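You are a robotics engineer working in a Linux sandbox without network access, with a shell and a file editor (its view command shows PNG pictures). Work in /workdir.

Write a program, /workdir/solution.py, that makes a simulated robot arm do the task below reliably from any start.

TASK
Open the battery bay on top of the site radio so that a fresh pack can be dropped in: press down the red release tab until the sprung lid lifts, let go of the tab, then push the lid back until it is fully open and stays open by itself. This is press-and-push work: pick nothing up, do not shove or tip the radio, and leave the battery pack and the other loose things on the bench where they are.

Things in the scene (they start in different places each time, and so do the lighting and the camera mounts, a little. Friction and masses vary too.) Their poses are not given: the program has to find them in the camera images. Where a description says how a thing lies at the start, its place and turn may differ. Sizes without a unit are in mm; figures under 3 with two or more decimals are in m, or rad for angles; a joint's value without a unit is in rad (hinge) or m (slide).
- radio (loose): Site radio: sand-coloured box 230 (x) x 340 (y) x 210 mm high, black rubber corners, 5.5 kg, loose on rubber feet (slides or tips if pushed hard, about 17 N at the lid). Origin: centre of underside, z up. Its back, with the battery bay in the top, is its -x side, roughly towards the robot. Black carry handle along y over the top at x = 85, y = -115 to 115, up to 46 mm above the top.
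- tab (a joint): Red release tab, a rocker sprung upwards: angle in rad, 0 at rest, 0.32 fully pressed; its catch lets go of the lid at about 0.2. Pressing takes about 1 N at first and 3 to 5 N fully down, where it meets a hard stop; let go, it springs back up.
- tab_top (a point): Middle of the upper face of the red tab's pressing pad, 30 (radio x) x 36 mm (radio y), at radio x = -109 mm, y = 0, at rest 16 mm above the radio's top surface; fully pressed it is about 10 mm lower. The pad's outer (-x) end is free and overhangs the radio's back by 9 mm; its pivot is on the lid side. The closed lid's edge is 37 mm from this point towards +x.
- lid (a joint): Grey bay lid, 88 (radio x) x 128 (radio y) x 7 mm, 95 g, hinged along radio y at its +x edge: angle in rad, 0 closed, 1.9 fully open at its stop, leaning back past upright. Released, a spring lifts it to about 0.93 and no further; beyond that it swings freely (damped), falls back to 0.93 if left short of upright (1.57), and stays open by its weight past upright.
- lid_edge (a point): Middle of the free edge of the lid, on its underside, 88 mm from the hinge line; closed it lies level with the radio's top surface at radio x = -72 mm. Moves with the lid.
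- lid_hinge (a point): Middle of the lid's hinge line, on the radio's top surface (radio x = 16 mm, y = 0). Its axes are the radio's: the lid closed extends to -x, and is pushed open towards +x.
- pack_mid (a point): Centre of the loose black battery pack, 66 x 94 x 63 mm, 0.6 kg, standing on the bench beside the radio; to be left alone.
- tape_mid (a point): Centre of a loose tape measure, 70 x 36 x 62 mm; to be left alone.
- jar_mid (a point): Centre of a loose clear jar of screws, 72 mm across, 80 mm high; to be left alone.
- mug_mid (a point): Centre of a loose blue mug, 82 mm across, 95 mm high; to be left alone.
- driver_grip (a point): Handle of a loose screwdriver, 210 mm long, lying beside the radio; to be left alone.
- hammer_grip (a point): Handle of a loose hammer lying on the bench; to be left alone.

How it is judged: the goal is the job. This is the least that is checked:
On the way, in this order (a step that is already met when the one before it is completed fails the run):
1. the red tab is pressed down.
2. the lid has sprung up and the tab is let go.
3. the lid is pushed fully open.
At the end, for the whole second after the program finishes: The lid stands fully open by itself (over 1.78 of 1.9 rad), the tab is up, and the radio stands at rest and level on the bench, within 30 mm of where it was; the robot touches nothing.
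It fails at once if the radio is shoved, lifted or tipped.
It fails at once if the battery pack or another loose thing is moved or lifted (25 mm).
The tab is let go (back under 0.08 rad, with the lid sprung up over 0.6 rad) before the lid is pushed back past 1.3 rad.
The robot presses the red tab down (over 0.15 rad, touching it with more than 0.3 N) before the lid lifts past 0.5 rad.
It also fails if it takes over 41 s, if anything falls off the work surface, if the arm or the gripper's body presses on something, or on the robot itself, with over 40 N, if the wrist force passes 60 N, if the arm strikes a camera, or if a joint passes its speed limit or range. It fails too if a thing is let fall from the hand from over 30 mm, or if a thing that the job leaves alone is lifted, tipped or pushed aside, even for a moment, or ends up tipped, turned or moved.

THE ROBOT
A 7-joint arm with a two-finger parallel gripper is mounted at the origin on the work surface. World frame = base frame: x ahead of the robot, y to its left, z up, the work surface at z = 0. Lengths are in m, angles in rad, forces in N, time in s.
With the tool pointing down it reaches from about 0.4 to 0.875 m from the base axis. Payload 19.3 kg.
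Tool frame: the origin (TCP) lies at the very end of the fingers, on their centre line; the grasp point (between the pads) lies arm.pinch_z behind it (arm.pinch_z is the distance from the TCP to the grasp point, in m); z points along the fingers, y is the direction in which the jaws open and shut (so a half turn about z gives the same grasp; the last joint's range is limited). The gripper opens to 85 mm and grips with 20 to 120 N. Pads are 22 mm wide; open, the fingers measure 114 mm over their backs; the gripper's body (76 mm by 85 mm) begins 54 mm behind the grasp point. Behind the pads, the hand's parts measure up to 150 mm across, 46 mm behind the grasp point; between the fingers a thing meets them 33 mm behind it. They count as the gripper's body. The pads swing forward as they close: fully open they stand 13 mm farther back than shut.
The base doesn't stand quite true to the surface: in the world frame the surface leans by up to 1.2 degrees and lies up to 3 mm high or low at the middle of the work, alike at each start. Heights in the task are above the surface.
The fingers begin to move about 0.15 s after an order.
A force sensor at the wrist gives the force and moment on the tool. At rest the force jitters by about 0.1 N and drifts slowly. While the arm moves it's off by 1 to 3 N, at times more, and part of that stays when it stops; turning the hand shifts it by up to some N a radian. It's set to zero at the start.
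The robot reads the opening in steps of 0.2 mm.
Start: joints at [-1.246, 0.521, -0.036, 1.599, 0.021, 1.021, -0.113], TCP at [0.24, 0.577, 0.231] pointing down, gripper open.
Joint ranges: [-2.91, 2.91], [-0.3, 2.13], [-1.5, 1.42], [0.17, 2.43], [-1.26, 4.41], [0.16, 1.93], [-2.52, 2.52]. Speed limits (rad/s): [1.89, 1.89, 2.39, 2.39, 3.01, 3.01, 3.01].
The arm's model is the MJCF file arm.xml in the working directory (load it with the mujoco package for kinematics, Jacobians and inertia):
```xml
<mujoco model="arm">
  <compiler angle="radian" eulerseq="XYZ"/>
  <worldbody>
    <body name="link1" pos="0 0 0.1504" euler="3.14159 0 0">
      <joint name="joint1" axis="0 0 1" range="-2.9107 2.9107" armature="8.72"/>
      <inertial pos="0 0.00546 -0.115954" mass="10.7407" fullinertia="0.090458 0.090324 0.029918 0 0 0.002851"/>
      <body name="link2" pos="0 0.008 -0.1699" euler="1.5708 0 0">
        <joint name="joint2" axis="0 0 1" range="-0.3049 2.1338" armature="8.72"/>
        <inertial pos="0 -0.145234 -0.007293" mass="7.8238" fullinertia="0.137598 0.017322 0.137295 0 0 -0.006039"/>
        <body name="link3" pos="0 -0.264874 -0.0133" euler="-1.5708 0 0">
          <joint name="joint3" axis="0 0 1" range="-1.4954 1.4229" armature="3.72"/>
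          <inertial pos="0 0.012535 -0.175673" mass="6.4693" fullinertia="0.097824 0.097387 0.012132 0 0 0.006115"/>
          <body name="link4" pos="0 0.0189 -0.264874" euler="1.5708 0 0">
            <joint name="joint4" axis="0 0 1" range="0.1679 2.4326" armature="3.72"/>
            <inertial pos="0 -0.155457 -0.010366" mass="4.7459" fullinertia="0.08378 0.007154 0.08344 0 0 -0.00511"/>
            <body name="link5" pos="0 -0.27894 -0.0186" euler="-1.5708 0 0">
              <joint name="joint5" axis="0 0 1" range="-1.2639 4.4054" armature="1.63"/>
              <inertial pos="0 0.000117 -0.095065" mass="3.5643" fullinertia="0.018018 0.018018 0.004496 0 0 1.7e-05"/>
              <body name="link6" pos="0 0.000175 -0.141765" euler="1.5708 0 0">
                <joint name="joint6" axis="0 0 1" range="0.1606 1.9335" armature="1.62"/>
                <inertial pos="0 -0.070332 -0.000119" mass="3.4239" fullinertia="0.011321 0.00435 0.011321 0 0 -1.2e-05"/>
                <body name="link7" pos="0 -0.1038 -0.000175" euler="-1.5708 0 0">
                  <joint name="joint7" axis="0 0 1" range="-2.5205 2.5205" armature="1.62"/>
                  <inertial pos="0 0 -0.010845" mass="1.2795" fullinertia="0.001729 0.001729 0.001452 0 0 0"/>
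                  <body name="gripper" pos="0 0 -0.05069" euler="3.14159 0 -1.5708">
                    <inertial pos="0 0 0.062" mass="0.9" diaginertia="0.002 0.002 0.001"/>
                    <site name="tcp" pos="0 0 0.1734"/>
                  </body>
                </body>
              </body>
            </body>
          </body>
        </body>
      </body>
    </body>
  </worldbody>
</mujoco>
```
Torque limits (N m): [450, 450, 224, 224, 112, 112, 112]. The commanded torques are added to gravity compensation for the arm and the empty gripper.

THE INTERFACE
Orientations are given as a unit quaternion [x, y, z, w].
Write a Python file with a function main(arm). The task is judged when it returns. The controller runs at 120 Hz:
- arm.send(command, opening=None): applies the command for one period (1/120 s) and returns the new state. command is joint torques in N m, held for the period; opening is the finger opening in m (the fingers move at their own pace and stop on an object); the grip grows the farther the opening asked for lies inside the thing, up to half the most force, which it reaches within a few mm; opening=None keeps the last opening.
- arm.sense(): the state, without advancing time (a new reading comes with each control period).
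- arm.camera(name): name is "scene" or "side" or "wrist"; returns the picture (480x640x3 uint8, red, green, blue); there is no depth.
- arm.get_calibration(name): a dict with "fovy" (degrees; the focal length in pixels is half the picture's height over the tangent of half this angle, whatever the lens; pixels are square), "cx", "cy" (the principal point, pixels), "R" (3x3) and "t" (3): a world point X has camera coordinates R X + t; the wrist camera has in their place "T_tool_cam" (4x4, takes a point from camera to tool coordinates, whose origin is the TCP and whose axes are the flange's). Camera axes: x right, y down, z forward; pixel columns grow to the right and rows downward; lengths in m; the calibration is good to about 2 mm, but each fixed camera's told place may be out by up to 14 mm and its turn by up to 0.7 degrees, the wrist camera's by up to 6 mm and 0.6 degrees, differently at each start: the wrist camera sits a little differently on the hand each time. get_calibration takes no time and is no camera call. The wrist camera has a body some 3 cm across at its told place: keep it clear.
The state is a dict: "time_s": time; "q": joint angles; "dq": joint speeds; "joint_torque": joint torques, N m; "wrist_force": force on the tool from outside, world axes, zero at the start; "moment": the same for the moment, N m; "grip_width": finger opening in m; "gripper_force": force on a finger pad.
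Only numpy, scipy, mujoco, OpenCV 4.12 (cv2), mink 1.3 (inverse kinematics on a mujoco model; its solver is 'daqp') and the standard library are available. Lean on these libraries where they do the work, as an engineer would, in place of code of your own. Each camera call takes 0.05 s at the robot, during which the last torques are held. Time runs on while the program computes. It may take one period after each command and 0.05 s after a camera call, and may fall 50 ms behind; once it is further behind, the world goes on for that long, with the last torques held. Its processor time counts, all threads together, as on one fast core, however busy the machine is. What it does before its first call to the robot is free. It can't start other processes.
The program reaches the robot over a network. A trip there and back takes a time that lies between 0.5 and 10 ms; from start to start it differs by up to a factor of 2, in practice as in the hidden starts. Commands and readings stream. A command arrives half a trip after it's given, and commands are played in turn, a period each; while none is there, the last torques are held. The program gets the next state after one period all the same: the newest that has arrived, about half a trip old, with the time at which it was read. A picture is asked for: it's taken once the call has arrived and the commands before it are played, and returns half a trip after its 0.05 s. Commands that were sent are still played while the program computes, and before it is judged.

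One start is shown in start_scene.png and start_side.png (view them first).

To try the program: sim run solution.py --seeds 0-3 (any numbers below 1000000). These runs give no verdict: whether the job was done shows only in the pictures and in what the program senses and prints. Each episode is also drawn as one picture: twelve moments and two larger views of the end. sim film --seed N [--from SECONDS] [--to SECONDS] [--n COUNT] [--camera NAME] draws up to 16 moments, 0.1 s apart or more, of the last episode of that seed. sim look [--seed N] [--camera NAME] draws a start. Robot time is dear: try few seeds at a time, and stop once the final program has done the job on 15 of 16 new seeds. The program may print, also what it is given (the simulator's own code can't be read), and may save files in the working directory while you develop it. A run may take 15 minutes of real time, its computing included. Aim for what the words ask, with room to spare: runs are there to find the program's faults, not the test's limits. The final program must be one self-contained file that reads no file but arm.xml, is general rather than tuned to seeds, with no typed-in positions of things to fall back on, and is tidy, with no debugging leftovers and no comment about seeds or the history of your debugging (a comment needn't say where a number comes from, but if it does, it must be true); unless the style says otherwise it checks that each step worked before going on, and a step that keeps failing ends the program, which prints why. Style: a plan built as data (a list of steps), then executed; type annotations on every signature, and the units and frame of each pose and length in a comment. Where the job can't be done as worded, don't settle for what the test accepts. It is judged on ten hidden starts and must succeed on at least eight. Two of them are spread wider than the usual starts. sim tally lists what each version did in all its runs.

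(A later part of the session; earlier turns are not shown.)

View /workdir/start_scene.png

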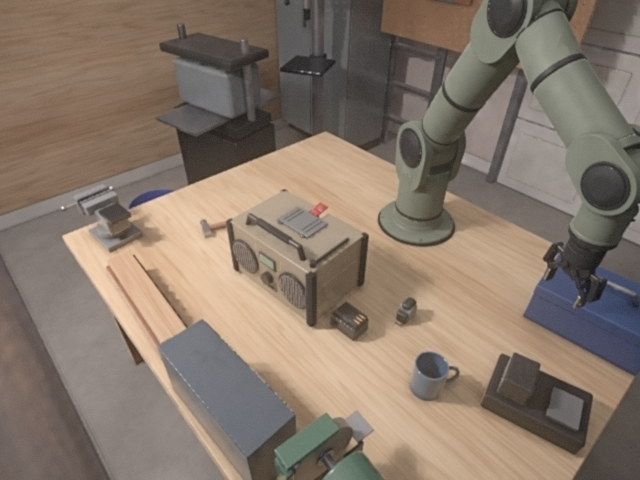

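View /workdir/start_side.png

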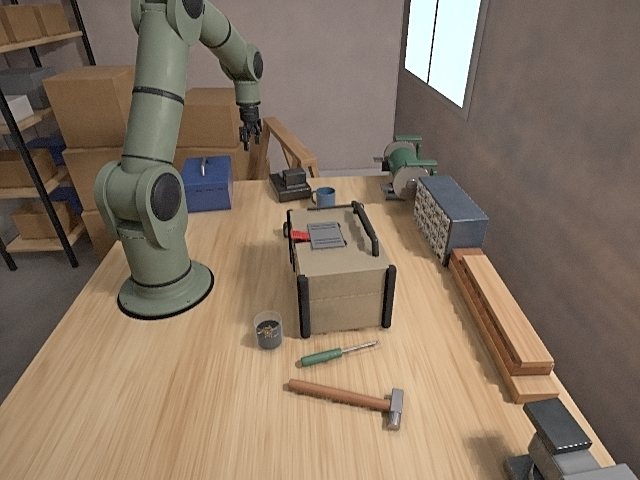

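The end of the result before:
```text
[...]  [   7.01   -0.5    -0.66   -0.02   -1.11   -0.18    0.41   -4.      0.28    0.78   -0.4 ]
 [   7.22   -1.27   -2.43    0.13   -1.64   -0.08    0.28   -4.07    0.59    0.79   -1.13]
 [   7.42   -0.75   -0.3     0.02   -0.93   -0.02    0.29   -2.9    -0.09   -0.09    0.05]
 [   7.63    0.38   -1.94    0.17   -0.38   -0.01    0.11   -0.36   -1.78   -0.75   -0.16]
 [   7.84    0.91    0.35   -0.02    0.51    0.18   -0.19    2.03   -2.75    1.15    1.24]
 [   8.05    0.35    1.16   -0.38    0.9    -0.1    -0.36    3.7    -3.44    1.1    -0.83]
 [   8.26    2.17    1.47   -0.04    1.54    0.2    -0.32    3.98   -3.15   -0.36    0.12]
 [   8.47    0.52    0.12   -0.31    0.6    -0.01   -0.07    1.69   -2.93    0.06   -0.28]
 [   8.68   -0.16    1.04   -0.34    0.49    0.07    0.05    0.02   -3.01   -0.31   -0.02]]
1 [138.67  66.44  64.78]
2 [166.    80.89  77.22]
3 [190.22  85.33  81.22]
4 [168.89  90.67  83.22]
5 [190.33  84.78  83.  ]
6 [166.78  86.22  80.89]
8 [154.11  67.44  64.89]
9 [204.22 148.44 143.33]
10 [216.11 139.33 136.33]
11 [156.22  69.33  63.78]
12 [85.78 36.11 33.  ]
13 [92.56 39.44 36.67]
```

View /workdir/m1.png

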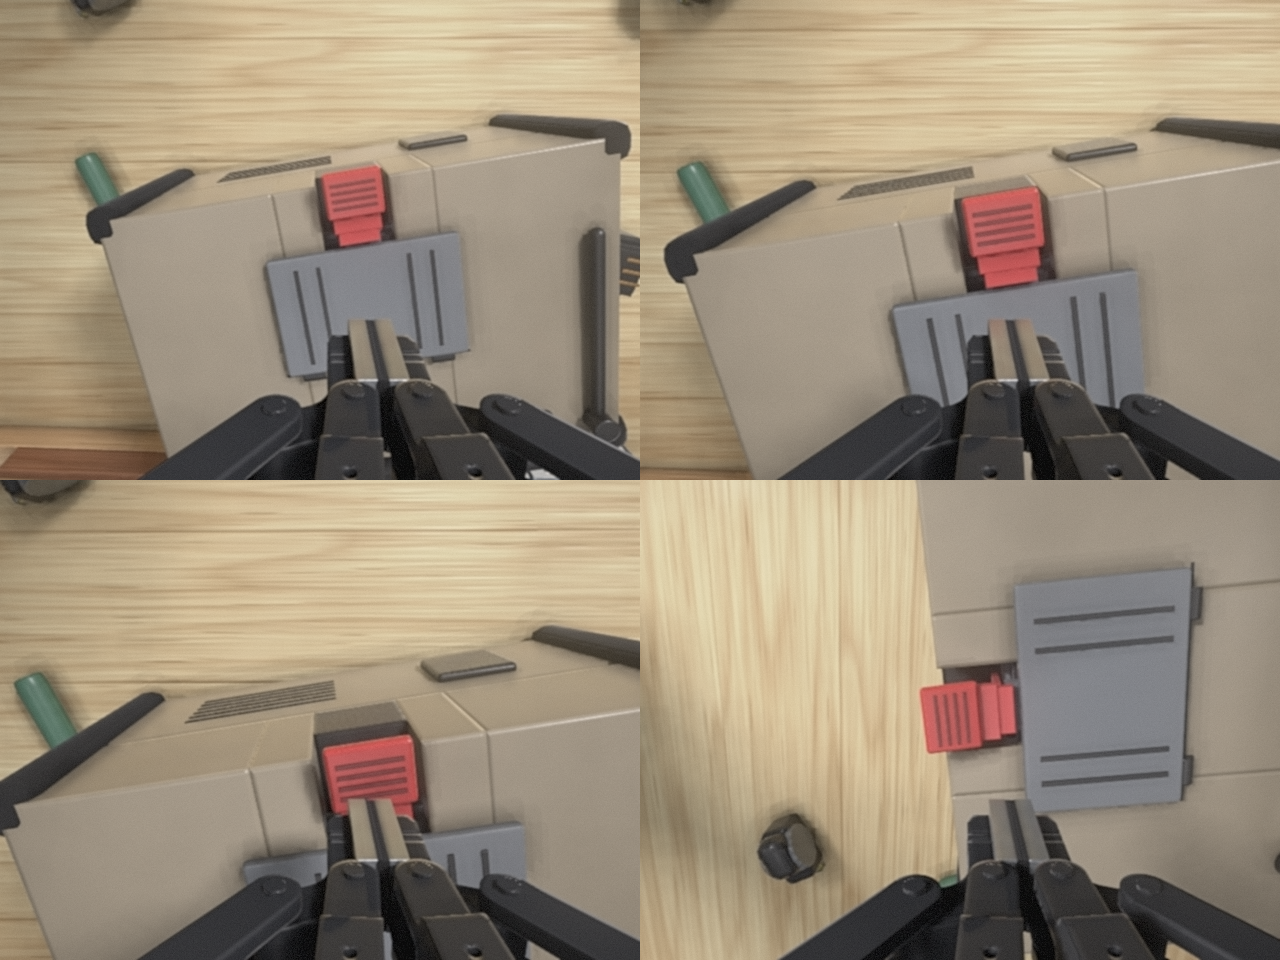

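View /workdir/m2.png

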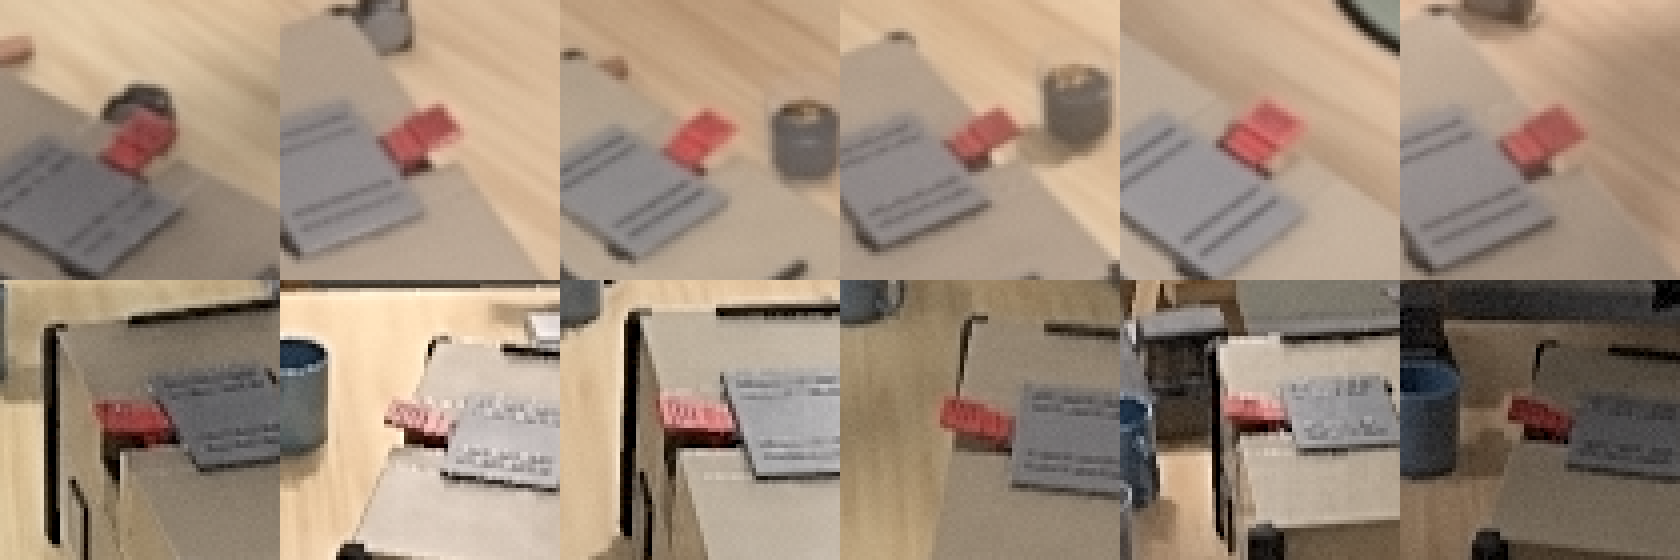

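```bash
cd /workdir; cat > solution.py <<'E'
"""Open the site radio's battery bay: press the red tab, let go, push the lid back to its stop.

Lengths are in m, angles in rad, forces in N and times in s. The frames are:
  world   the robot's base frame, z up;
  bay     the radio's axes, with the origin in the middle of the radio's top surface;
  tool    origin at the fingertips (TCP), z along the fingers;
  camera  x right, y down, z forward.
A pose named a_from_b is a 4x4 matrix that takes points from frame b to frame a.
"""
from __future__ import annotations

from dataclasses import dataclass, field, replace
from typing import Any, Callable, Protocol

import cv2
import mink
import mujoco
import numpy as np
from scipy.interpolate import make_interp_spline
from scipy.ndimage import gaussian_filter1d, map_coordinates
from scipy.optimize import least_squares
from scipy.spatial.transform import Rotation, Slerp

Array = np.ndarray
Point = tuple[float, float, float]

# The radio.
RADIO_HEIGHT = 0.210                        # m, top surface above the bench
TAB_TOP = np.array([-0.109, 0.0, 0.016])    # m, bay frame: middle of the pad at rest
PAD_SIZE = np.array([0.030, 0.036, 0.005])  # m, along the bay axes; thickness judged from pictures
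TAB_TRAVEL = 0.010                          # m, down, at the middle of the pad
HINGE = np.array([0.016, 0.0, 0.0])         # m, bay frame
LID_SIZE = np.array([0.088, 0.128, 0.007])  # m, along the bay axes when closed
LID_SPRUNG = 0.93                           # rad
LID_STOP = 1.9                              # rad

# The robot.
PERIOD = 1 / 120                            # s
FINGER_HALF_WIDTH = 0.011                   # m, along tool x
TOOL_DOWN = np.diag([-1.0, 1.0, -1.0])      # tool axes in the bay frame: camera on the tab's side
FINGER_ROW = 285                            # px: the shut fingers hide the wrist picture below this


class StepFailed(Exception):
    """A step did not do its work, and may be tried again."""


class Unsafe(Exception):
    """The robot met something it should not have, and must not try again."""


def pose(rotation: Array, position: Array) -> Array:
    """The pose with this 3x3 rotation and this position (m, in the parent frame)."""
    matrix = np.eye(4)
    matrix[:3, :3], matrix[:3, 3] = rotation, position
    return matrix


def about_z(angle: float) -> Array:
    """The 3x3 rotation by an angle (rad) about z."""
    return Rotation.from_rotvec([0.0, 0.0, angle]).as_matrix()


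def transform(a_from_b: Array, points: Array) -> Array:
    """Points (m, frame b) expressed in frame a."""
    return points @ a_from_b[:3, :3].T + a_from_b[:3, 3]


# ---------------------------------------------------------------------------------------- vision

@dataclass(frozen=True)
class View:
    """A picture's colour maps, with the camera as its calibration tells it."""
    red: Array               # high on the tab, about zero or less on wood, sand and grey
    grey: Array              # higher on the lid than on the sand-coloured case
    focal: float             # px
    centre: Array            # px, principal point
    world_from_camera: Array

    @staticmethod
    def of(picture: Array, calibration: dict[str, Any], world_from_camera: Array) -> View:
        r, g, b = cv2.split(cv2.GaussianBlur(picture.astype(np.float32), (0, 0), 1.0))
        focal = picture.shape[0] / 2 / np.tan(np.radians(calibration["fovy"]) / 2)
        return View(red=(r - g - 1.5 * np.abs(g - b)) / (r + 20), grey=(b - r) / (b + r + 20),
                    focal=focal, centre=np.array([calibration["cx"], calibration["cy"]]),
                    world_from_camera=world_from_camera)

    def pixels(self, camera_from_bay: Array, points: Array) -> Array:
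        """Where points (m, bay frame) lie in the picture (px: column, row)."""
        seen = transform(camera_from_bay, points)
        return self.centre + self.focal * seen[..., :2] / seen[..., 2:]

    def red_patches(self) -> list[tuple[float, Array]]:
        """Red patches of a size to be the tab, taken to lie at its height: (m^2; m, world frame)."""
        _, _, stats, centroids = cv2.connectedComponentsWithStats((self.red > 0.12).astype(np.uint8))
        eye = self.world_from_camera[:3, 3]
        patches = []
        for count, centroid in zip(stats[1:, cv2.CC_STAT_AREA], centroids[1:]):
            ray = self.world_from_camera[:3, :3] @ np.append((centroid - self.centre) / self.focal, 1)
            depth = (RADIO_HEIGHT + TAB_TOP[2] - eye[2]) / ray[2]
            area = count * (depth / self.focal) ** 2
            if depth > 0 and 1e-4 < area < 5e-3:
                patches.append((area, eye + depth * ray))
        return patches


@dataclass(frozen=True)
class Estimate:
    """Where the radio is, and how the wrist camera differs from its calibration."""
    position: Array          # m, world frame: the bay frame's origin
    yaw: float               # rad, of the bay frame about world z
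    mount: Array = field(default_factory=lambda: np.zeros(6))  # camera frame: shift (m), turn (rad)

    @staticmethod
    def from_tab(tab: Array, yaw: float) -> Estimate:
        """The estimate that puts the tab at a point (m, world frame), at this yaw (rad)."""
        return Estimate(tab - about_z(yaw) @ TAB_TOP, yaw)

    def world_from_bay(self) -> Array:
        return pose(about_z(self.yaw), self.position)

    def camera_from_bay(self, view: View) -> Array:
        error = pose(Rotation.from_rotvec(self.mount[3:]).as_matrix(), self.mount[:3])
        return np.linalg.inv(view.world_from_camera @ error) @ self.world_from_bay()


def sample(image: Array, pixels: Array) -> Array:
    """An image's values at pixels (column, row)."""
    return map_coordinates(image, [pixels[..., 1], pixels[..., 0]], order=1, mode="nearest")


def in_clear_view(pixels: Array) -> Array:
    """Which pixels (column, row) are inside the wrist picture and clear of the fingers."""
    return np.all((pixels > 5) & (pixels < [635, FINGER_ROW]), axis=-1)


def spot_tab(views: list[View]) -> Array:
    """The tab's rough place (m, world frame) from the fixed cameras; one of them is enough."""
    patches = [(area, place) for view in views for area, place in view.red_patches()
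               if place[0] > 0 and 0.25 < np.hypot(*place[:2]) < 0.95]
    if not patches:
        raise StepFailed("no red tab is seen within reach")
    areas, places = (np.array(column) for column in zip(*patches))
    agree = np.linalg.norm(places[:, None] - places, axis=-1) < 0.08
    return places[agree[np.argmax(agree @ areas)]].mean(axis=0)


def rough_estimate(view: View) -> Estimate:
    """The radio from one wrist view: the tab is the red patch, and the grey lid lies beyond it."""
    patches = view.red_patches()
    if not patches:
        raise StepFailed("the wrist camera does not see the tab")
    _, tab = max(patches, key=lambda patch: patch[0])
    x, y = np.meshgrid(np.linspace(-1, 0, 12), np.linspace(-0.5, 0.5, 16))
    lid = HINGE + np.stack([x, y, np.ones_like(x)], axis=-1).reshape(-1, 3) * LID_SIZE  # m, bay frame

    def greyness(estimate: Estimate) -> float:
        pixels = view.pixels(estimate.camera_from_bay(view), lid)
        values = sample(view.grey, pixels[in_clear_view(pixels)])
        return float(values.mean()) if values.size > len(lid) / 4 else -np.inf

    yaws = np.arctan2(tab[1], tab[0]) + np.radians(np.arange(-75, 76, 3))
    return max((Estimate.from_tab(tab, yaw) for yaw in yaws), key=greyness)


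def outline(middle: Array, size: Array, eye: Array, sides: tuple[Point, ...]) -> tuple[Array, Array]:
    """Points on the outline of a level slab seen from above, and their outward directions.

    middle (of the slab), size and eye are in m, bay frame; sides are outward unit vectors.
    """
    points, outwards = [], []
    for outward in np.array(sides):
        face = middle + outward * size / 2
        rim = face + [0, 0, size[2] / 2 * (-1 if (eye - face) @ outward > 0 else 1)]
        along = np.cross([0, 0, 1], outward) * size
        points.append(rim + np.linspace(-0.4, 0.4, 16)[:, None] * along)
        outwards.append(np.tile(outward, (16, 1)))
    return np.vstack(points), np.vstack(outwards)


@dataclass(frozen=True)
class Edges:
    """Outline points of the radio, matched with colour edges in one view."""
    view: View
    points: Array            # m, bay frame
    found: Array             # px
    normals: Array           # unit vectors in the picture

    def misfit(self, estimate: Estimate) -> Array:
        """Distances (px) from the found edges to the outline."""
        pixels = self.view.pixels(estimate.camera_from_bay(self.view), self.points)
        return np.sum((pixels - self.found) * self.normals, axis=1)


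def match_edges(view: View, estimate: Estimate, reach: int) -> Edges:
    """Find the pad's and the closed lid's edges within reach (px) of where they are expected."""
    camera_from_bay = estimate.camera_from_bay(view)
    eye = np.linalg.inv(camera_from_bay)[:3, 3]  # m, bay frame
    three_sides = ((-1, 0, 0), (0, 1, 0), (0, -1, 0))
    slabs = ((view.red, TAB_TOP - PAD_SIZE * [0, 0, 0.5], PAD_SIZE, three_sides),
             (view.grey, HINGE + LID_SIZE * [-0.5, 0, 0.5], LID_SIZE, three_sides + ((1, 0, 0),)))
    offsets = np.arange(-reach, reach + 0.1, 0.5)
    matches = []
    for colour, middle, size, sides in slabs:
        points, outwards = outline(middle, size, eye, sides)
        pixels = view.pixels(camera_from_bay, points)
        tangents = view.pixels(camera_from_bay, points + 1e-3 * np.cross(outwards, [0, 0, 1])) - pixels
        normals = tangents[:, ::-1] * [1, -1] / np.linalg.norm(tangents, axis=1, keepdims=True)
        profiles = sample(colour, pixels[:, None] + offsets[:, None] * normals[:, None])
        fall = -gaussian_filter1d(profiles, 1.5, order=1, axis=1, mode="nearest")
        found = pixels + offsets[fall.argmax(axis=1), None] * normals
        keep = in_clear_view(found) & (fall.max(axis=1) > 0.003)
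        matches.append((points[keep], found[keep], normals[keep]))
    return Edges(view, *(np.vstack(column) for column in zip(*matches)))


def fit_radio(views: list[View], estimate: Estimate) -> tuple[Estimate, float]:
    """Fit the radio to wrist views; also give the share of outline points that meet an edge.

    Views with the hand turned differently separate the camera's mounting error from the radio's place.
    """
    spread = np.array([0.003] * 3 + [0.006] * 3)  # expected mounting error: m, then rad

    def unpack(x: Array) -> Estimate:
        return Estimate(x[:3], x[3], x[4:])

    def residuals(x: Array, matches: list[Edges]) -> Array:
        trial = unpack(x)
        misfit = np.concatenate([edges.misfit(trial) for edges in matches])
        softened = misfit / (1 + misfit ** 2) ** 0.25  # so that stray edges count for little
        return np.concatenate([softened / 2, trial.mount / spread, [(x[2] - RADIO_HEIGHT) / 0.003]])

    for reach in (20, 10, 5):
        matches = [match_edges(view, estimate, reach) for view in views]
        start = np.concatenate([estimate.position, [estimate.yaw], estimate.mount])
        estimate = unpack(least_squares(residuals, start, args=(matches,), x_scale=0.01,
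                                        ftol=1e-3, max_nfev=10).x)
    met = sum(np.sum(np.abs(edges.misfit(estimate)) < 2) for edges in matches)
    return estimate, met / (7 * 16 * len(views))
E
cat > dev/v1.py <<'E'
import sys,pickle,time; sys.path.insert(0,'.')
from solution import *
np.set_printoptions(precision=4,suppress=True)
D=pickle.load(open('dev/s_0.575_-0.058.pkl','rb')); c=D['cal']
V=[View.of(i,c,T@c['T_tool_cam']) for T,i in D['w']]
print(spot_tab([View.of(D[n][1],D[n][0],np.linalg.inv(pose(D[n][0]['R'],D[n][0]['t']))) for n in('scene','side')]))
t=time.time();e=rough_estimate(V[3]);print(e,time.time()-t)
for vs in ([3],[3,0],[3,0,1],[3,0,1,2]):
    t=time.time();e,s=fit_radio([V[i] for i in vs],e);print(e,s,transform(e.world_from_bay(),TAB_TOP),time.time()-t)
print(V[0].pixels(np.linalg.inv(c['T_tool_cam']@pose(Rotation.from_rotvec(e.mount[3:]).as_matrix(),e.mount[:3])),np.array([.011,0,0])))
O=[]
for v,(T,i) in zip(V,D['w']):
    m=match_edges(v,e,5); im=cv2.resize(i[...,::-1],None,fx=2,fy=2)
    for p in m.found: cv2.circle(im,tuple((p*2+.5).round().astype(int)),2,(0,255,0),-1)
    for p in v.pixels(e.camera_from_bay(v),m.points): cv2.circle(im,tuple((p*2+.5).round().astype(int)),1,(255,0,0),-1)
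    O.append(im[100:700,400:1200])
cv2.imwrite('m1.png',np.vstack([np.hstack(O[:2]),np.hstack(O[2:])]))
for k in [1,2,3,4,5,6,8,9,10,11,12,13]:
    n='scene' if k<7 else 'side';cc=D[n][0]
    print(k,View.of(cv2.imread(f'pics/look_{k}.png')[...,::-1],cc,np.linalg.inv(pose(cc['R'],cc['t']))).red_patches())
E
python dev/v1.py
```

View /workdir/m1.png

```text
[ 0.5753 -0.0586  0.226 ]
Estimate(position=array([ 0.6457, -0.121 ,  0.21  ]), yaw=np.float64(-0.6707606970778809), mount=array([0., 0., 0., 0., 0., 0.])) 0.010686159133911133
Estimate(position=array([ 0.6382, -0.118 ,  0.2106]), yaw=np.float64(-0.663975921682148), mount=array([ 0.    , -0.0002,  0.0006,  0.0002,  0.    ,  0.    ])) 0.11607142857142858 [ 0.5524 -0.0508  0.2266] 0.04354214668273926
Estimate(position=array([ 0.6405, -0.1152,  0.2105]), yaw=np.float64(-0.6637313051570076), mount=array([ 0.0024, -0.002 , -0.0001,  0.0023,  0.0025, -0.0001])) 0.09375 [ 0.5546 -0.0481  0.2265] 0.04996037483215332
Estimate(position=array([ 0.6407, -0.115 ,  0.2101]), yaw=np.float64(-0.6606012461270263), mount=array([ 0.0024, -0.002 , -0.0005,  0.0024,  0.0021, -0.0003])) 0.0744047619047619 [ 0.5547 -0.0481  0.2261] 0.06290531158447266
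Estimate(position=array([ 0.6406, -0.1155,  0.2101]), yaw=np.float64(-0.6656017108766117), mount=array([ 0.0027, -0.0019, -0.0005,  0.0019,  0.0014, -0.0009])) 0.078125 [ 0.5549 -0.0482  0.2261] 0.08837413787841797
[370.6534 312.1487]
1 [(np.float64(0.0017269224306118913), array([ 0.5819, -0.0383,  0.226 ]))]
2 [(np.float64(0.0013795402984828338), array([0.5796, 0.103 , 0.226 ]))]
3 [(np.float64(0.0014468193051855867), array([ 0.5581, -0.0709,  0.226 ]))]
4 [(np.float64(0.0011214230269130112), array([ 0.6145, -0.069 ,  0.226 ]))]
5 [(np.float64(0.001618923344141397), array([0.5124, 0.2031, 0.226 ]))]
6 [(np.float64(0.001459507939725405), array([0.5885, 0.1158, 0.226 ]))]
8 [(np.float64(0.00016994945403016055), array([-0.6128,  0.6403,  0.226 ])), (np.float64(0.00147218901886244), array([ 0.569 , -0.0789,  0.226 ]))]
9 [(np.float64(0.0005965414193085183), array([-4.1891,  6.9199,  0.226 ])), (np.float64(0.0002995476897286203), array([-0.8047,  0.8838,  0.226 ])), (np.float64(0.00027257944531236316), array([-0.6832,  0.7783,  0.226 ])), (np.float64(0.00010540960516155809), array([-0.021,  0.638,  0.226])), (np.float64(0.0001528798999048757), array([-0.3097,  0.1932,  0.226 ])), (np.float64(0.0008199013958070846), array([0.5731, 0.0618, 0.226 ]))]
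10 [(np.float64(0.0013366922447314719), array([ 0.5669, -0.1438,  0.226 ]))]
11 [(np.float64(0.0011710587806432477), array([ 0.5979, -0.1214,  0.226 ]))]
12 [(np.float64(0.0012874023796996738), array([0.4969, 0.1038, 0.226 ]))]
13 [(np.float64(0.00036483365245019197), array([-0.6735,  0.7637,  0.226 ])), (np.float64(0.0012022509216010984), array([0.5875, 0.0402, 0.226 ]))]
```

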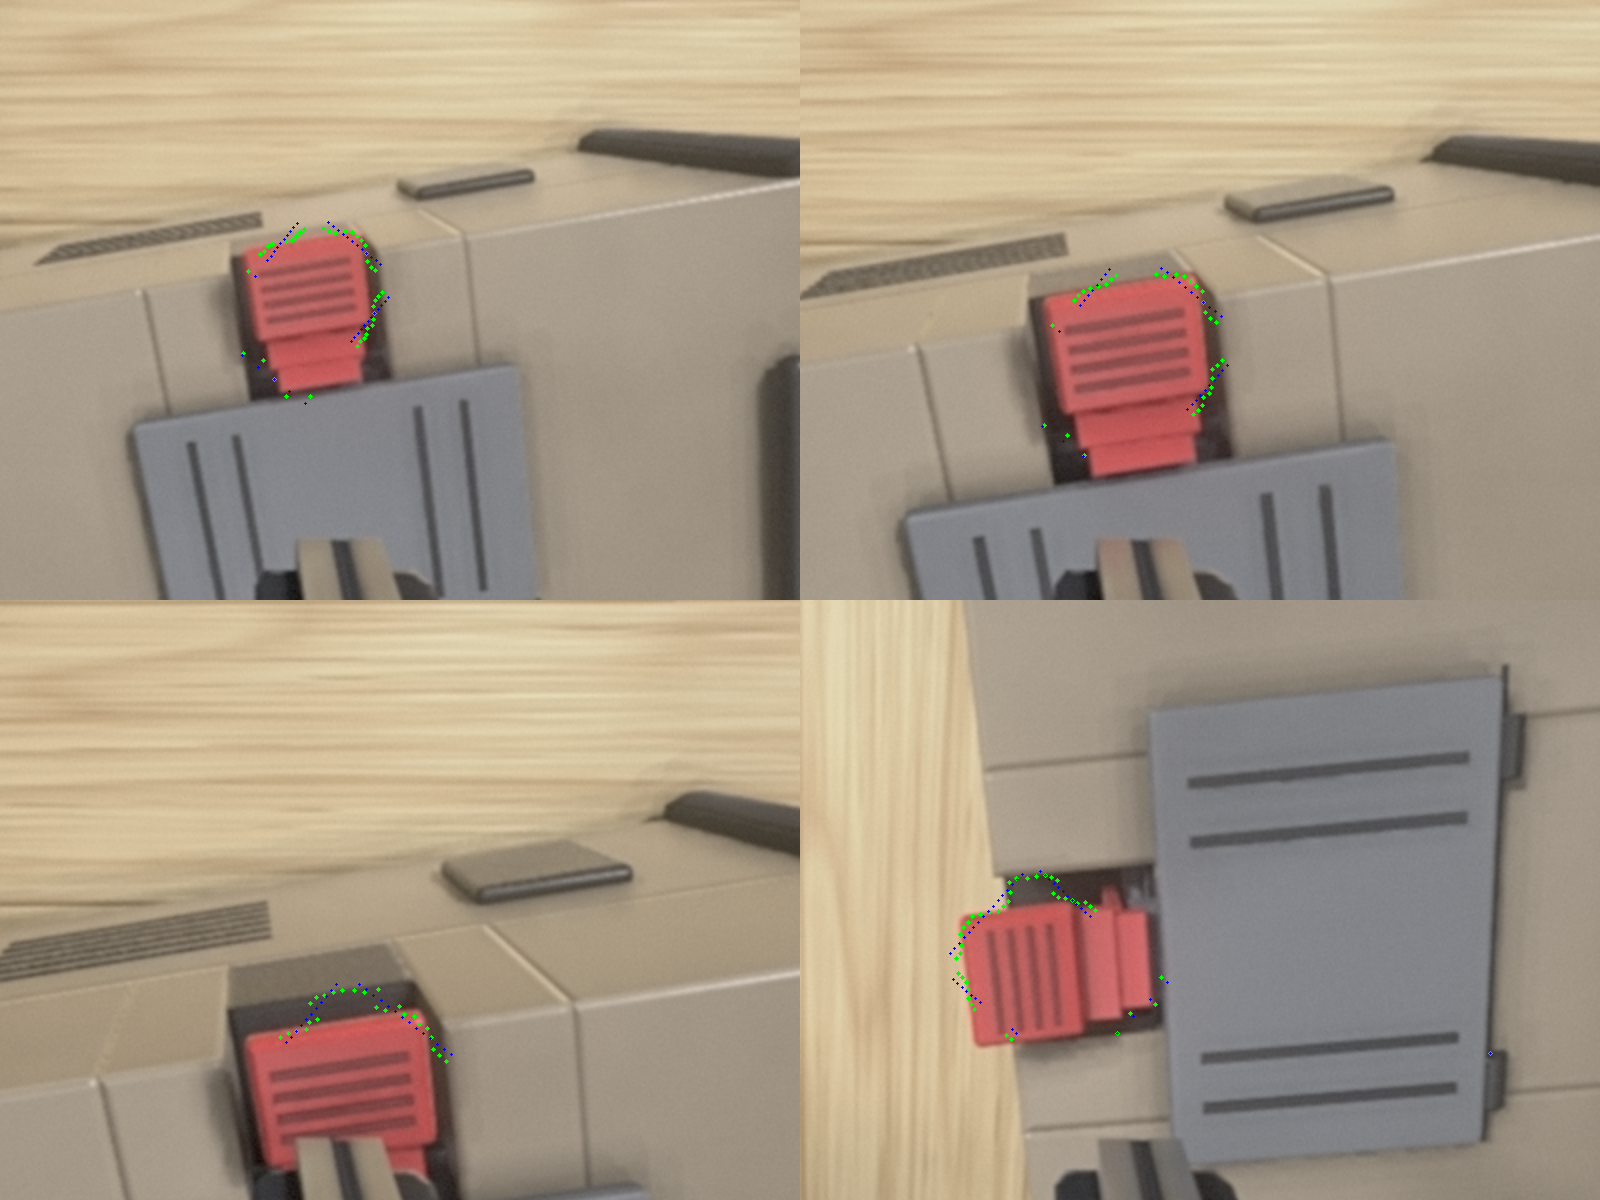

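```bash
cd /workdir; python - <<'E'
s=open('solution.py').read()
s=s.replace('''FINGER_ROW = 285                            # px: the shut fingers hide the wrist picture below this
''','')
s=s.replace('''    return np.all((pixels > 5) & (pixels < [635, FINGER_ROW]), axis=-1)
''','''    on_fingers = (np.abs(pixels[..., 0] - 380) < 80) & (pixels[..., 1] > 280)
    return np.all((pixels > 5) & (pixels < [635, 360]), axis=-1) & ~on_fingers
''')
s=s.replace('''TAB_TRAVEL =''','''TAB_MIDDLE = np.array([-0.101, 0.0, 0.016])  # m, bay frame: middle of all the red, pad and stem
TAB_TRAVEL =''')
s=s.replace("tab - about_z(yaw) @ TAB_TOP","tab - about_z(yaw) @ TAB_MIDDLE")
s=s.replace('''        values = sample(view.grey, pixels[in_clear_view(pixels)])
        return float(values.mean()) if values.size > len(lid) / 4 else -np.inf
''','''        return float(np.sum(sample(view.grey, pixels[in_clear_view(pixels)]) - background))
''')
s=s.replace('''
    def greyness(''','''    background = np.median(view.grey[::8, ::8])

    def greyness(''')
open('solution.py','w').write(s)
E
python dev/v1.py | head -8
```

View /workdir/m1.png

```text
[ 0.5753 -0.0586  0.226 ]
Estimate(position=array([ 0.6606, -0.0417,  0.21  ]), yaw=np.float64(0.11463746631956741), mount=array([0., 0., 0., 0., 0., 0.])) 0.010154485702514648
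Estimate(position=array([ 0.6586, -0.0385,  0.2112]), yaw=np.float64(0.16270673176488648), mount=array([ 0.    , -0.0004,  0.0011, -0.0002, -0.0017, -0.0005])) 0.7857142857142857 [ 0.5511 -0.0562  0.2272] 0.03034520149230957
Estimate(position=array([ 0.6629, -0.0347,  0.2114]), yaw=np.float64(0.16324879753600696), mount=array([ 0.0034, -0.0026,  0.0006,  0.0039,  0.003 , -0.0003])) 0.7857142857142857 [ 0.5554 -0.0524  0.2274] 0.048369646072387695
Estimate(position=array([ 0.6629, -0.0348,  0.2114]), yaw=np.float64(0.16231965639584972), mount=array([ 0.0035, -0.002 ,  0.0008,  0.0058,  0.0023, -0.0006])) 0.6934523809523809 [ 0.5553 -0.0525  0.2274] 0.04600358009338379
Estimate(position=array([ 0.6629, -0.0349,  0.2115]), yaw=np.float64(0.15980601317497029), mount=array([ 0.0032, -0.0022,  0.0009,  0.0056,  0.0034,  0.0008])) 0.5758928571428571 [ 0.5552 -0.0523  0.2275] 0.06588006019592285
[368.6147 315.408 ]
1 [(np.float64(0.0017269224306118913), array([ 0.5819, -0.0383,  0.226 ]))]
```

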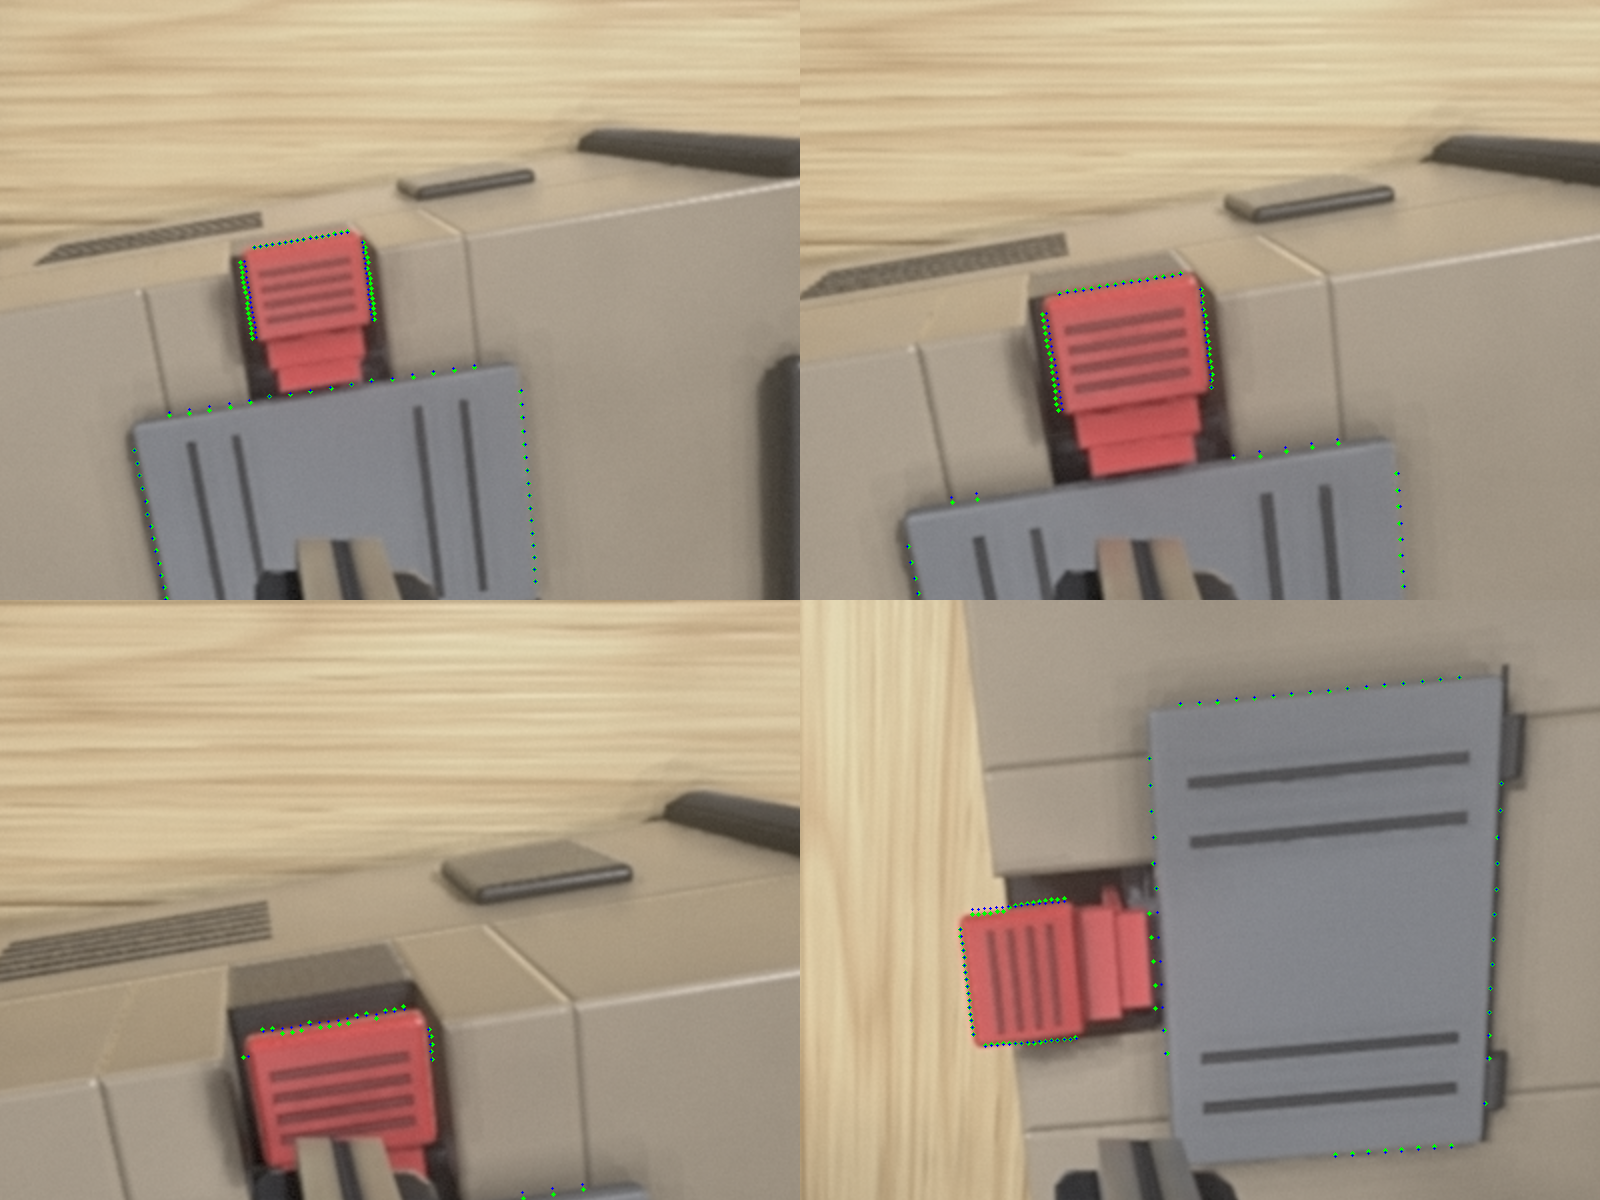

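```bash
cd /workdir; cat >> solution.py <<'E'


def lid_angle(view: View, estimate: Estimate) -> float:
    """The lid's angle (rad) whose outline best follows the colour edges in a wrist view."""
    return 0.0


# ---------------------------------------------------------------------------------------- motion

class Arm(Protocol):
    """The robot's interface."""

    def send(self, command: Array, opening: float | None = None) -> dict[str, Any]: ...
    def sense(self) -> dict[str, Any]: ...
    def camera(self, name: str) -> Array: ...
    def get_calibration(self, name: str) -> dict[str, Any]: ...


def ease(duration: float) -> Array:
    """Minimum-jerk progress from 0 to 1 over a duration (s), one value for each control period."""
    u = np.linspace(0, 1, int(duration / PERIOD) + 1)[1:]
    return u ** 3 * (10 - 15 * u + 6 * u ** 2)


class Robot:
    """Joint tracking and guarded tool motions, with the fingers kept shut."""
    BANDWIDTH = 25.0         # rad/s
    INTEGRAL_RATE = 4.0      # 1/s
    PEAK_TO_MEAN = 1.875     # of the speed in a minimum-jerk motion
    JOINT_SPEED = 1.1        # rad/s, at most, in a swing
    TURN_SPEED = 1.5         # rad/s, at most, of the tool along a path

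    def __init__(self, arm: Arm) -> None:
        self.model = mujoco.MjModel.from_xml_path("arm.xml")
        self.data = mujoco.MjData(self.model)
        self.configuration = mink.Configuration(self.model)
        self.tool_task = mink.FrameTask("tcp", "site", position_cost=1.0, orientation_cost=0.5)
        self.posture_task = mink.PostureTask(self.model, cost=np.array([0, 0, 3e-3, 0, 3e-3, 0, 0]))
        self.posture_task.set_target(np.zeros(7))
        self.limits = [mink.ConfigurationLimit(self.model, min_distance_from_limits=0.06)]
        self.arm = arm
        self.state = arm.sense()
        self.target = self.state["q"].copy()     # rad
        self.velocity = np.zeros(7)              # rad/s, of the target
        self.bias = np.zeros(7)                  # N m, the integral term

    def world_from_tool(self, q: Array) -> Array:
        self.data.qpos[:] = q
        mujoco.mj_kinematics(self.model, self.data)
        return pose(self.data.site("tcp").xmat.reshape(3, 3), self.data.site("tcp").xpos)

    def solve(self, world_from_tool: Array, tasks: list[mink.Task], rounds: int) -> Array:
        """Joint angles (rad), near the present ones, for a tool pose."""
        self.configuration.update(self.target)
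        self.tool_task.set_target(mink.SE3.from_matrix(world_from_tool))
        for _ in range(rounds):
            change = mink.solve_ik(self.configuration, tasks, 1.0, "daqp", damping=1e-4, limits=self.limits)
            self.configuration.integrate_inplace(change, 1.0)
        reached = self.world_from_tool(self.configuration.q)
        if np.linalg.norm(reached[:3, 3] - world_from_tool[:3, 3]) > 0.003:
            raise Unsafe("the motion leaves the arm's reach")
        return self.configuration.q

    def track(self, target: Array) -> None:
        """Follow joint angles (rad) for one period, by inertia-scaled PID with feed-forward."""
        velocity = (target - self.target) / PERIOD
        acceleration = (velocity - self.velocity) / PERIOD
        self.target, self.velocity = target, velocity
        self.data.qpos[:] = self.state["q"]
        mujoco.mj_forward(self.model, self.data)
        inertia = np.zeros((7, 7))
        mujoco.mj_fullM(self.model, self.data, inertia)
        error = target - 1.5 * PERIOD * velocity - self.state["q"]  # the reading is that much older
        spring = inertia @ error * self.BANDWIDTH ** 2
        damper = inertia @ (velocity - self.state["dq"]) * 1.6 * self.BANDWIDTH
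        self.bias += spring * self.INTEGRAL_RATE * PERIOD
        self.state = self.arm.send(inertia @ acceleration + spring + damper + self.bias, opening=0.0)

    def rest(self, duration: float) -> Array:
        """Stand still for a duration (s); give the mean wrist force (N, world) of its last 0.1 s."""
        forces = []
        for _ in range(int(duration / PERIOD)):
            self.track(self.target)
            forces.append(self.state["wrist_force"])
        return np.mean(forces[-12:], axis=0)

    def resume(self) -> None:
        """Go on from where the arm really is, after a contact or a spell without commands."""
        self.state = self.arm.sense()
        self.target, self.velocity = self.state["q"].copy(), np.zeros(7)

    def view(self, name: str) -> View:
        """Take a picture at rest."""
        self.rest(0.3 if name == "wrist" else 2 * PERIOD)
        self.state = self.arm.send(self.bias)  # this torque is held while the program computes
        calibration = self.arm.get_calibration(name)
        if name == "wrist":
            world_from_camera = self.world_from_tool(self.state["q"]) @ calibration["T_tool_cam"]
        else:
            world_from_camera = np.linalg.inv(pose(calibration["R"], calibration["t"]))
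        return View.of(self.arm.camera(name), calibration, world_from_camera)

    def swing(self, world_from_tool: Array) -> None:
        """Go to a tool pose along a straight line in joint space."""
        start = self.target
        change = self.solve(world_from_tool, [self.tool_task, self.posture_task], rounds=25) - start
        for share in ease(max(0.8, self.PEAK_TO_MEAN * np.abs(change).max() / self.JOINT_SPEED)):
            self.track(start + share * change)

    def follow(self, points: Array, rotation: Array, speed: float, stop_force: float) -> bool:
        """Take the TCP smoothly through points (m, world), turning the tool to a rotation (world).

        speed is the peak in m/s. Stops, and gives True, if the wrist force changes by stop_force (N).
        """
        zero = self.rest(0.2)
        start = self.world_from_tool(self.target)
        knots = np.vstack([start[:3, 3], points])
        run = np.append(0, np.cumsum(np.linalg.norm(np.diff(knots, axis=0), axis=1) + 1e-6))  # m
        path = make_interp_spline(run / run[-1], knots, k=min(3, len(points)))
        ends = Rotation.from_matrix([start[:3, :3], rotation])
        turn = (ends[0].inv() * ends[1]).magnitude()
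        shares = ease(max(0.5, self.PEAK_TO_MEAN * max(run[-1] / speed, turn / self.TURN_SPEED)))
        force = np.zeros(3)
        for position, attitude in zip(path(shares), Slerp([0, 1], ends)(shares.clip(0, 1)).as_matrix()):
            self.track(self.solve(pose(attitude, position), [self.tool_task], rounds=1))
            force += 0.4 * (self.state["wrist_force"] - zero - force)
            if np.linalg.norm(force) > stop_force:
                self.resume()
                return True
        return False


# --------------------------------------------------------------------------------------- actions

@dataclass
class Job:
    """The robot, and what it has learnt so far."""
    robot: Robot
    estimate: Estimate | None = None
    views: list[View] = field(default_factory=list)  # wrist views of the closed bay
    outline_share: float = 0.0                       # of the bay's outline that met picture edges
    contact: Array | None = None                     # m, bay frame: TCP where the last push was resisted

    def world_from_tool(self, point: Point, turn: float) -> Array:
        """Tool pointing down at a point (m, bay frame), turned about the vertical by turn (rad)."""
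        return self.estimate.world_from_bay() @ pose(about_z(turn) @ TOOL_DOWN, np.array(point))

    def tcp(self) -> Array:
        """Where the TCP is (m, bay frame)."""
        world_from_tool = self.robot.world_from_tool(self.robot.state["q"])
        return transform(np.linalg.inv(self.estimate.world_from_bay()), world_from_tool[:3, 3])


@dataclass(frozen=True)
class Spot:
    """Find the tab with the fixed cameras, taking the radio's back to face the robot."""
    cameras: tuple[str, ...]

    def __call__(self, job: Job) -> None:
        tab = spot_tab([job.robot.view(name) for name in self.cameras])
        job.estimate = Estimate.from_tab(tab, np.arctan2(tab[1], tab[0]))
        job.robot.resume()


@dataclass(frozen=True)
class SwingOver:
    """Rise to the height of a point, then swing across to it."""
    point: Point             # m, bay frame
    turn: float              # rad, of the tool about the vertical

    def __call__(self, job: Job) -> None:
        goal = job.world_from_tool(self.point, self.turn)
        here = job.robot.world_from_tool(job.robot.target)
        if job.robot.follow(np.array([[*here[:2, 3], goal[2, 3]]]), here[:3, :3], 0.25, KNOCK_FORCE):
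            raise Unsafe("the hand met something while rising")
        job.robot.swing(goal)


@dataclass(frozen=True)
class Move:
    """Move the TCP in a straight line through free space."""
    point: Point             # m, bay frame
    speed: float = 0.2       # m/s
    turn: float = 0.0        # rad, of the tool about the vertical

    def __call__(self, job: Job) -> None:
        goal = job.world_from_tool(self.point, self.turn)
        if job.robot.follow(goal[None, :3, 3], goal[:3, :3], self.speed, KNOCK_FORCE):
            raise Unsafe(f"the hand met something at {job.tcp().round(3)} m in the bay frame")


@dataclass(frozen=True)
class Push:
    """Move the TCP along a path until it is resisted, and stay there a moment."""
    path: tuple[Point, ...]  # m, bay frame
    speed: float             # m/s
    stop_force: float        # N
    dwell: float = 0.0       # s

    def __call__(self, job: Job) -> None:
        world_from_bay = job.estimate.world_from_bay()
        resisted = job.robot.follow(transform(world_from_bay, np.array(self.path)),
                                    world_from_bay[:3, :3] @ TOOL_DOWN, self.speed, self.stop_force)
        job.contact = job.tcp() if resisted else None
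        if self.dwell:
            job.robot.rest(self.dwell)


@dataclass(frozen=True)
class Survey:
    """Take a wrist view of the closed bay and fit the radio to the views so far."""
    afresh: bool

    def __call__(self, job: Job) -> None:
        view = job.robot.view("wrist")
        if self.afresh:
            job.views, job.estimate = [], rough_estimate(view)
        job.views.append(view)
        job.estimate, job.outline_share = fit_radio(job.views, job.estimate)
        job.robot.resume()


@dataclass(frozen=True)
class ExpectOutline:
    """Check that the fitted bay matches the pictures."""
    least_share: float

    def __call__(self, job: Job) -> None:
        if job.outline_share < self.least_share:
            raise StepFailed(f"only {job.outline_share:.0%} of the bay's outline matches the pictures")


@dataclass(frozen=True)
class ExpectLid:
    """Check the lid's angle with the wrist camera."""
    least: float             # rad

    def __call__(self, job: Job) -> None:
        angle = lid_angle(job.robot.view("wrist"), job.estimate)
        job.robot.resume()
        print(f"the lid stands at {angle:.2f} rad")
        if angle < self.least:
            raise StepFailed(f"the lid is not open to {self.least} rad")


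# ------------------------------------------------------------------------------------------ plan

@dataclass(frozen=True)
class Step:
    """Actions that end with their check; they are repeated from the first if one of them fails."""
    name: str
    actions: tuple[Callable[[Job], None], ...]
    tries: int = 2


def behind_lid(angle: float) -> Point:
    """The TCP (m, bay frame) at which the fingers' side holds the lid at an angle (rad).

    Up to upright the fingers ride with the lid's edge, so that it need not slide on them;
    past upright their tips bear on its underside.
    """
    overlap = 0.018  # m, of the fingertips below the lid's edge
    height = LID_SIZE[0] * np.sin(min(angle, np.pi / 2)) - overlap
    ahead = -LID_SIZE[0] * np.cos(angle) if angle < np.pi / 2 else -height / np.tan(angle)
    return HINGE[0] + ahead - FINGER_HALF_WIDTH, 0.0, height


KNOCK_FORCE = 12.0                          # N, that ends a motion through free space

# TCP positions, in m in the bay frame.
SURVEY_ACROSS = (-0.035, -0.030, 0.150)
SURVEY_ALONG = (-0.020, 0.0, 0.150)
LID_VIEW = (0.030, 0.0, 0.170)
PRESS_X = TAB_TOP[0] - 0.007                # the pad tilts, so the fingers' inner edge does the pressing
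OVER_TAB = (PRESS_X, 0.0, TAB_TOP[2] + 0.012)
TAB_BOTTOMED = (PRESS_X, 0.0, TAB_TOP[2] - TAB_TRAVEL - 0.008)
HIGH_OVER_TAB = (PRESS_X, 0.0, 0.140)
BEFORE_LID = (behind_lid(LID_SPRUNG)[0] - 0.025, 0.0, behind_lid(LID_SPRUNG)[2] - 0.005)
HIGH_BEFORE_LID = (BEFORE_LID[0], 0.0, 0.140)
LID_ARC = tuple(behind_lid(angle) for angle in np.linspace(LID_SPRUNG, LID_STOP + 0.08, 8))
CLEAR_OF_LID = (-0.030, 0.0, 0.130)

PLAN = [
    Step("find the bay", (
        Spot(cameras=("scene", "side")),
        SwingOver(SURVEY_ACROSS, turn=-np.pi / 2),
        Survey(afresh=True),
        ExpectOutline(least_share=0.35),
        Move(SURVEY_ALONG),
        Survey(afresh=False),
        ExpectOutline(least_share=0.5),
    )),
    Step("press the tab and let go", (
        Move(HIGH_OVER_TAB),
        Move(OVER_TAB),
        Push((TAB_BOTTOMED,), speed=0.02, stop_force=7.0, dwell=0.6),
        Move(HIGH_OVER_TAB, speed=0.15),
        Move(LID_VIEW),
        ExpectLid(least=0.0),
    )),
    Step("push the lid fully open", (
        Move(HIGH_BEFORE_LID),
        Move(BEFORE_LID),
        Push(LID_ARC, speed=0.06, stop_force=4.0, dwell=0.3),
        Move(CLEAR_OF_LID, speed=0.15),
        Move(LID_VIEW),
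        ExpectLid(least=0.0),
    )),
]


def perform(step: Step, job: Job) -> bool:
    """Carry out a step, and tell whether it worked."""
    for attempt in range(1, step.tries + 1):
        try:
            for action in step.actions:
                action(job)
            return True
        except StepFailed as failure:
            print(f"{step.name}, try {attempt} of {step.tries}: {failure}")
            job.robot.resume()
        except Unsafe as danger:
            print(f"{step.name}: {danger}")
            break
    return False


def main(arm: Arm) -> None:
    job = Job(Robot(arm))
    for step in PLAN:
        if not perform(step, job):
            print(f"stopped: could not {step.name}")
            break
    else:
        print("the bay is open")
    job.robot.rest(0.3)
E
cat > dev/rec_tail.py <<'E'

# ---- recording harness
import pickle
_main=main
class Rec:
    def __init__(s,a): s.a=a; s.log=[]; s.pics=[]; s.st=None
    def send(s,c,opening=None):
        s.st=s.a.send(c,opening); s.log.append(np.r_[s.st['time_s'],s.st['q'],s.st['wrist_force'],c]); return s.st
    def sense(s): return s.a.sense()
    def get_calibration(s,n): return s.a.get_calibration(n)
    def camera(s,n):
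        i=s.a.camera(n); s.pics.append((n,i,s.a.get_calibration(n),s.st['q'].copy())); return i
J=[]
def wrap(cls):
    f=cls.__call__
    def g(self,job):
        J[:]=[job]; f(self,job)
        if cls is Survey: print(f"t={job.robot.state['time_s']:.1f} survey",job.estimate.position.round(4),round(job.estimate.yaw,3),job.estimate.mount.round(4),round(job.outline_share,2))
        if cls is Push: print(f"t={job.robot.state['time_s']:.1f} push",None if job.contact is None else job.contact.round(4),job.tcp().round(4),job.robot.state['wrist_force'].round(1))
    cls.__call__=g
for c in (Survey,Push,Spot): wrap(c)
def main(arm):
    np.set_printoptions(suppress=True)
    r=Rec(arm)
    try: _main(r)
    finally:
        e=J[0].estimate; name=f'dev/r_{e.position[0]:.3f}_{e.position[1]:.3f}.pkl'; print(name)
        pickle.dump(dict(log=np.array(r.log),pics=r.pics,est=(e.position,e.yaw,e.mount)),open(name,'wb'))
E
cat solution.py dev/rec_tail.py > dev/rec.py; sim run dev/rec.py --seeds 2
```

```text
seed 2: ran (24.02 s)
  peaks (forces smoothed over 0.04 s; joint_speed as a share of its limit): {'wrist_N': 8.28, 'joint_speed': 0.58}
  printed:
    t=3.4 survey [0.672  0.0342 0.2106] -0.309 [ 0.     -0.0002  0.0006 -0.0002 -0.0008 -0.0003] 0.74
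    t=5.4 survey [0.6699 0.0395 0.2108] -0.307 [-0.0008 -0.0044 -0.0006  0.0035 -0.0031 -0.0013] 0.74
    t=9.9 push [-0.1163  0.      0.0145] [-0.1164  0.      0.0145] [-4.3  1.4  4.4]
    the lid stands at 0.00 rad
    t=19.9 push None [0.0354 0.     0.07  ] [ 0.   0.2 -0.1]
    the lid stands at 0.00 rad
    the bay is open
    dev/r_0.670_0.040.pkl
seed 2 drawn, picture: /workdir/pics/film_4_2.png
1 run
```

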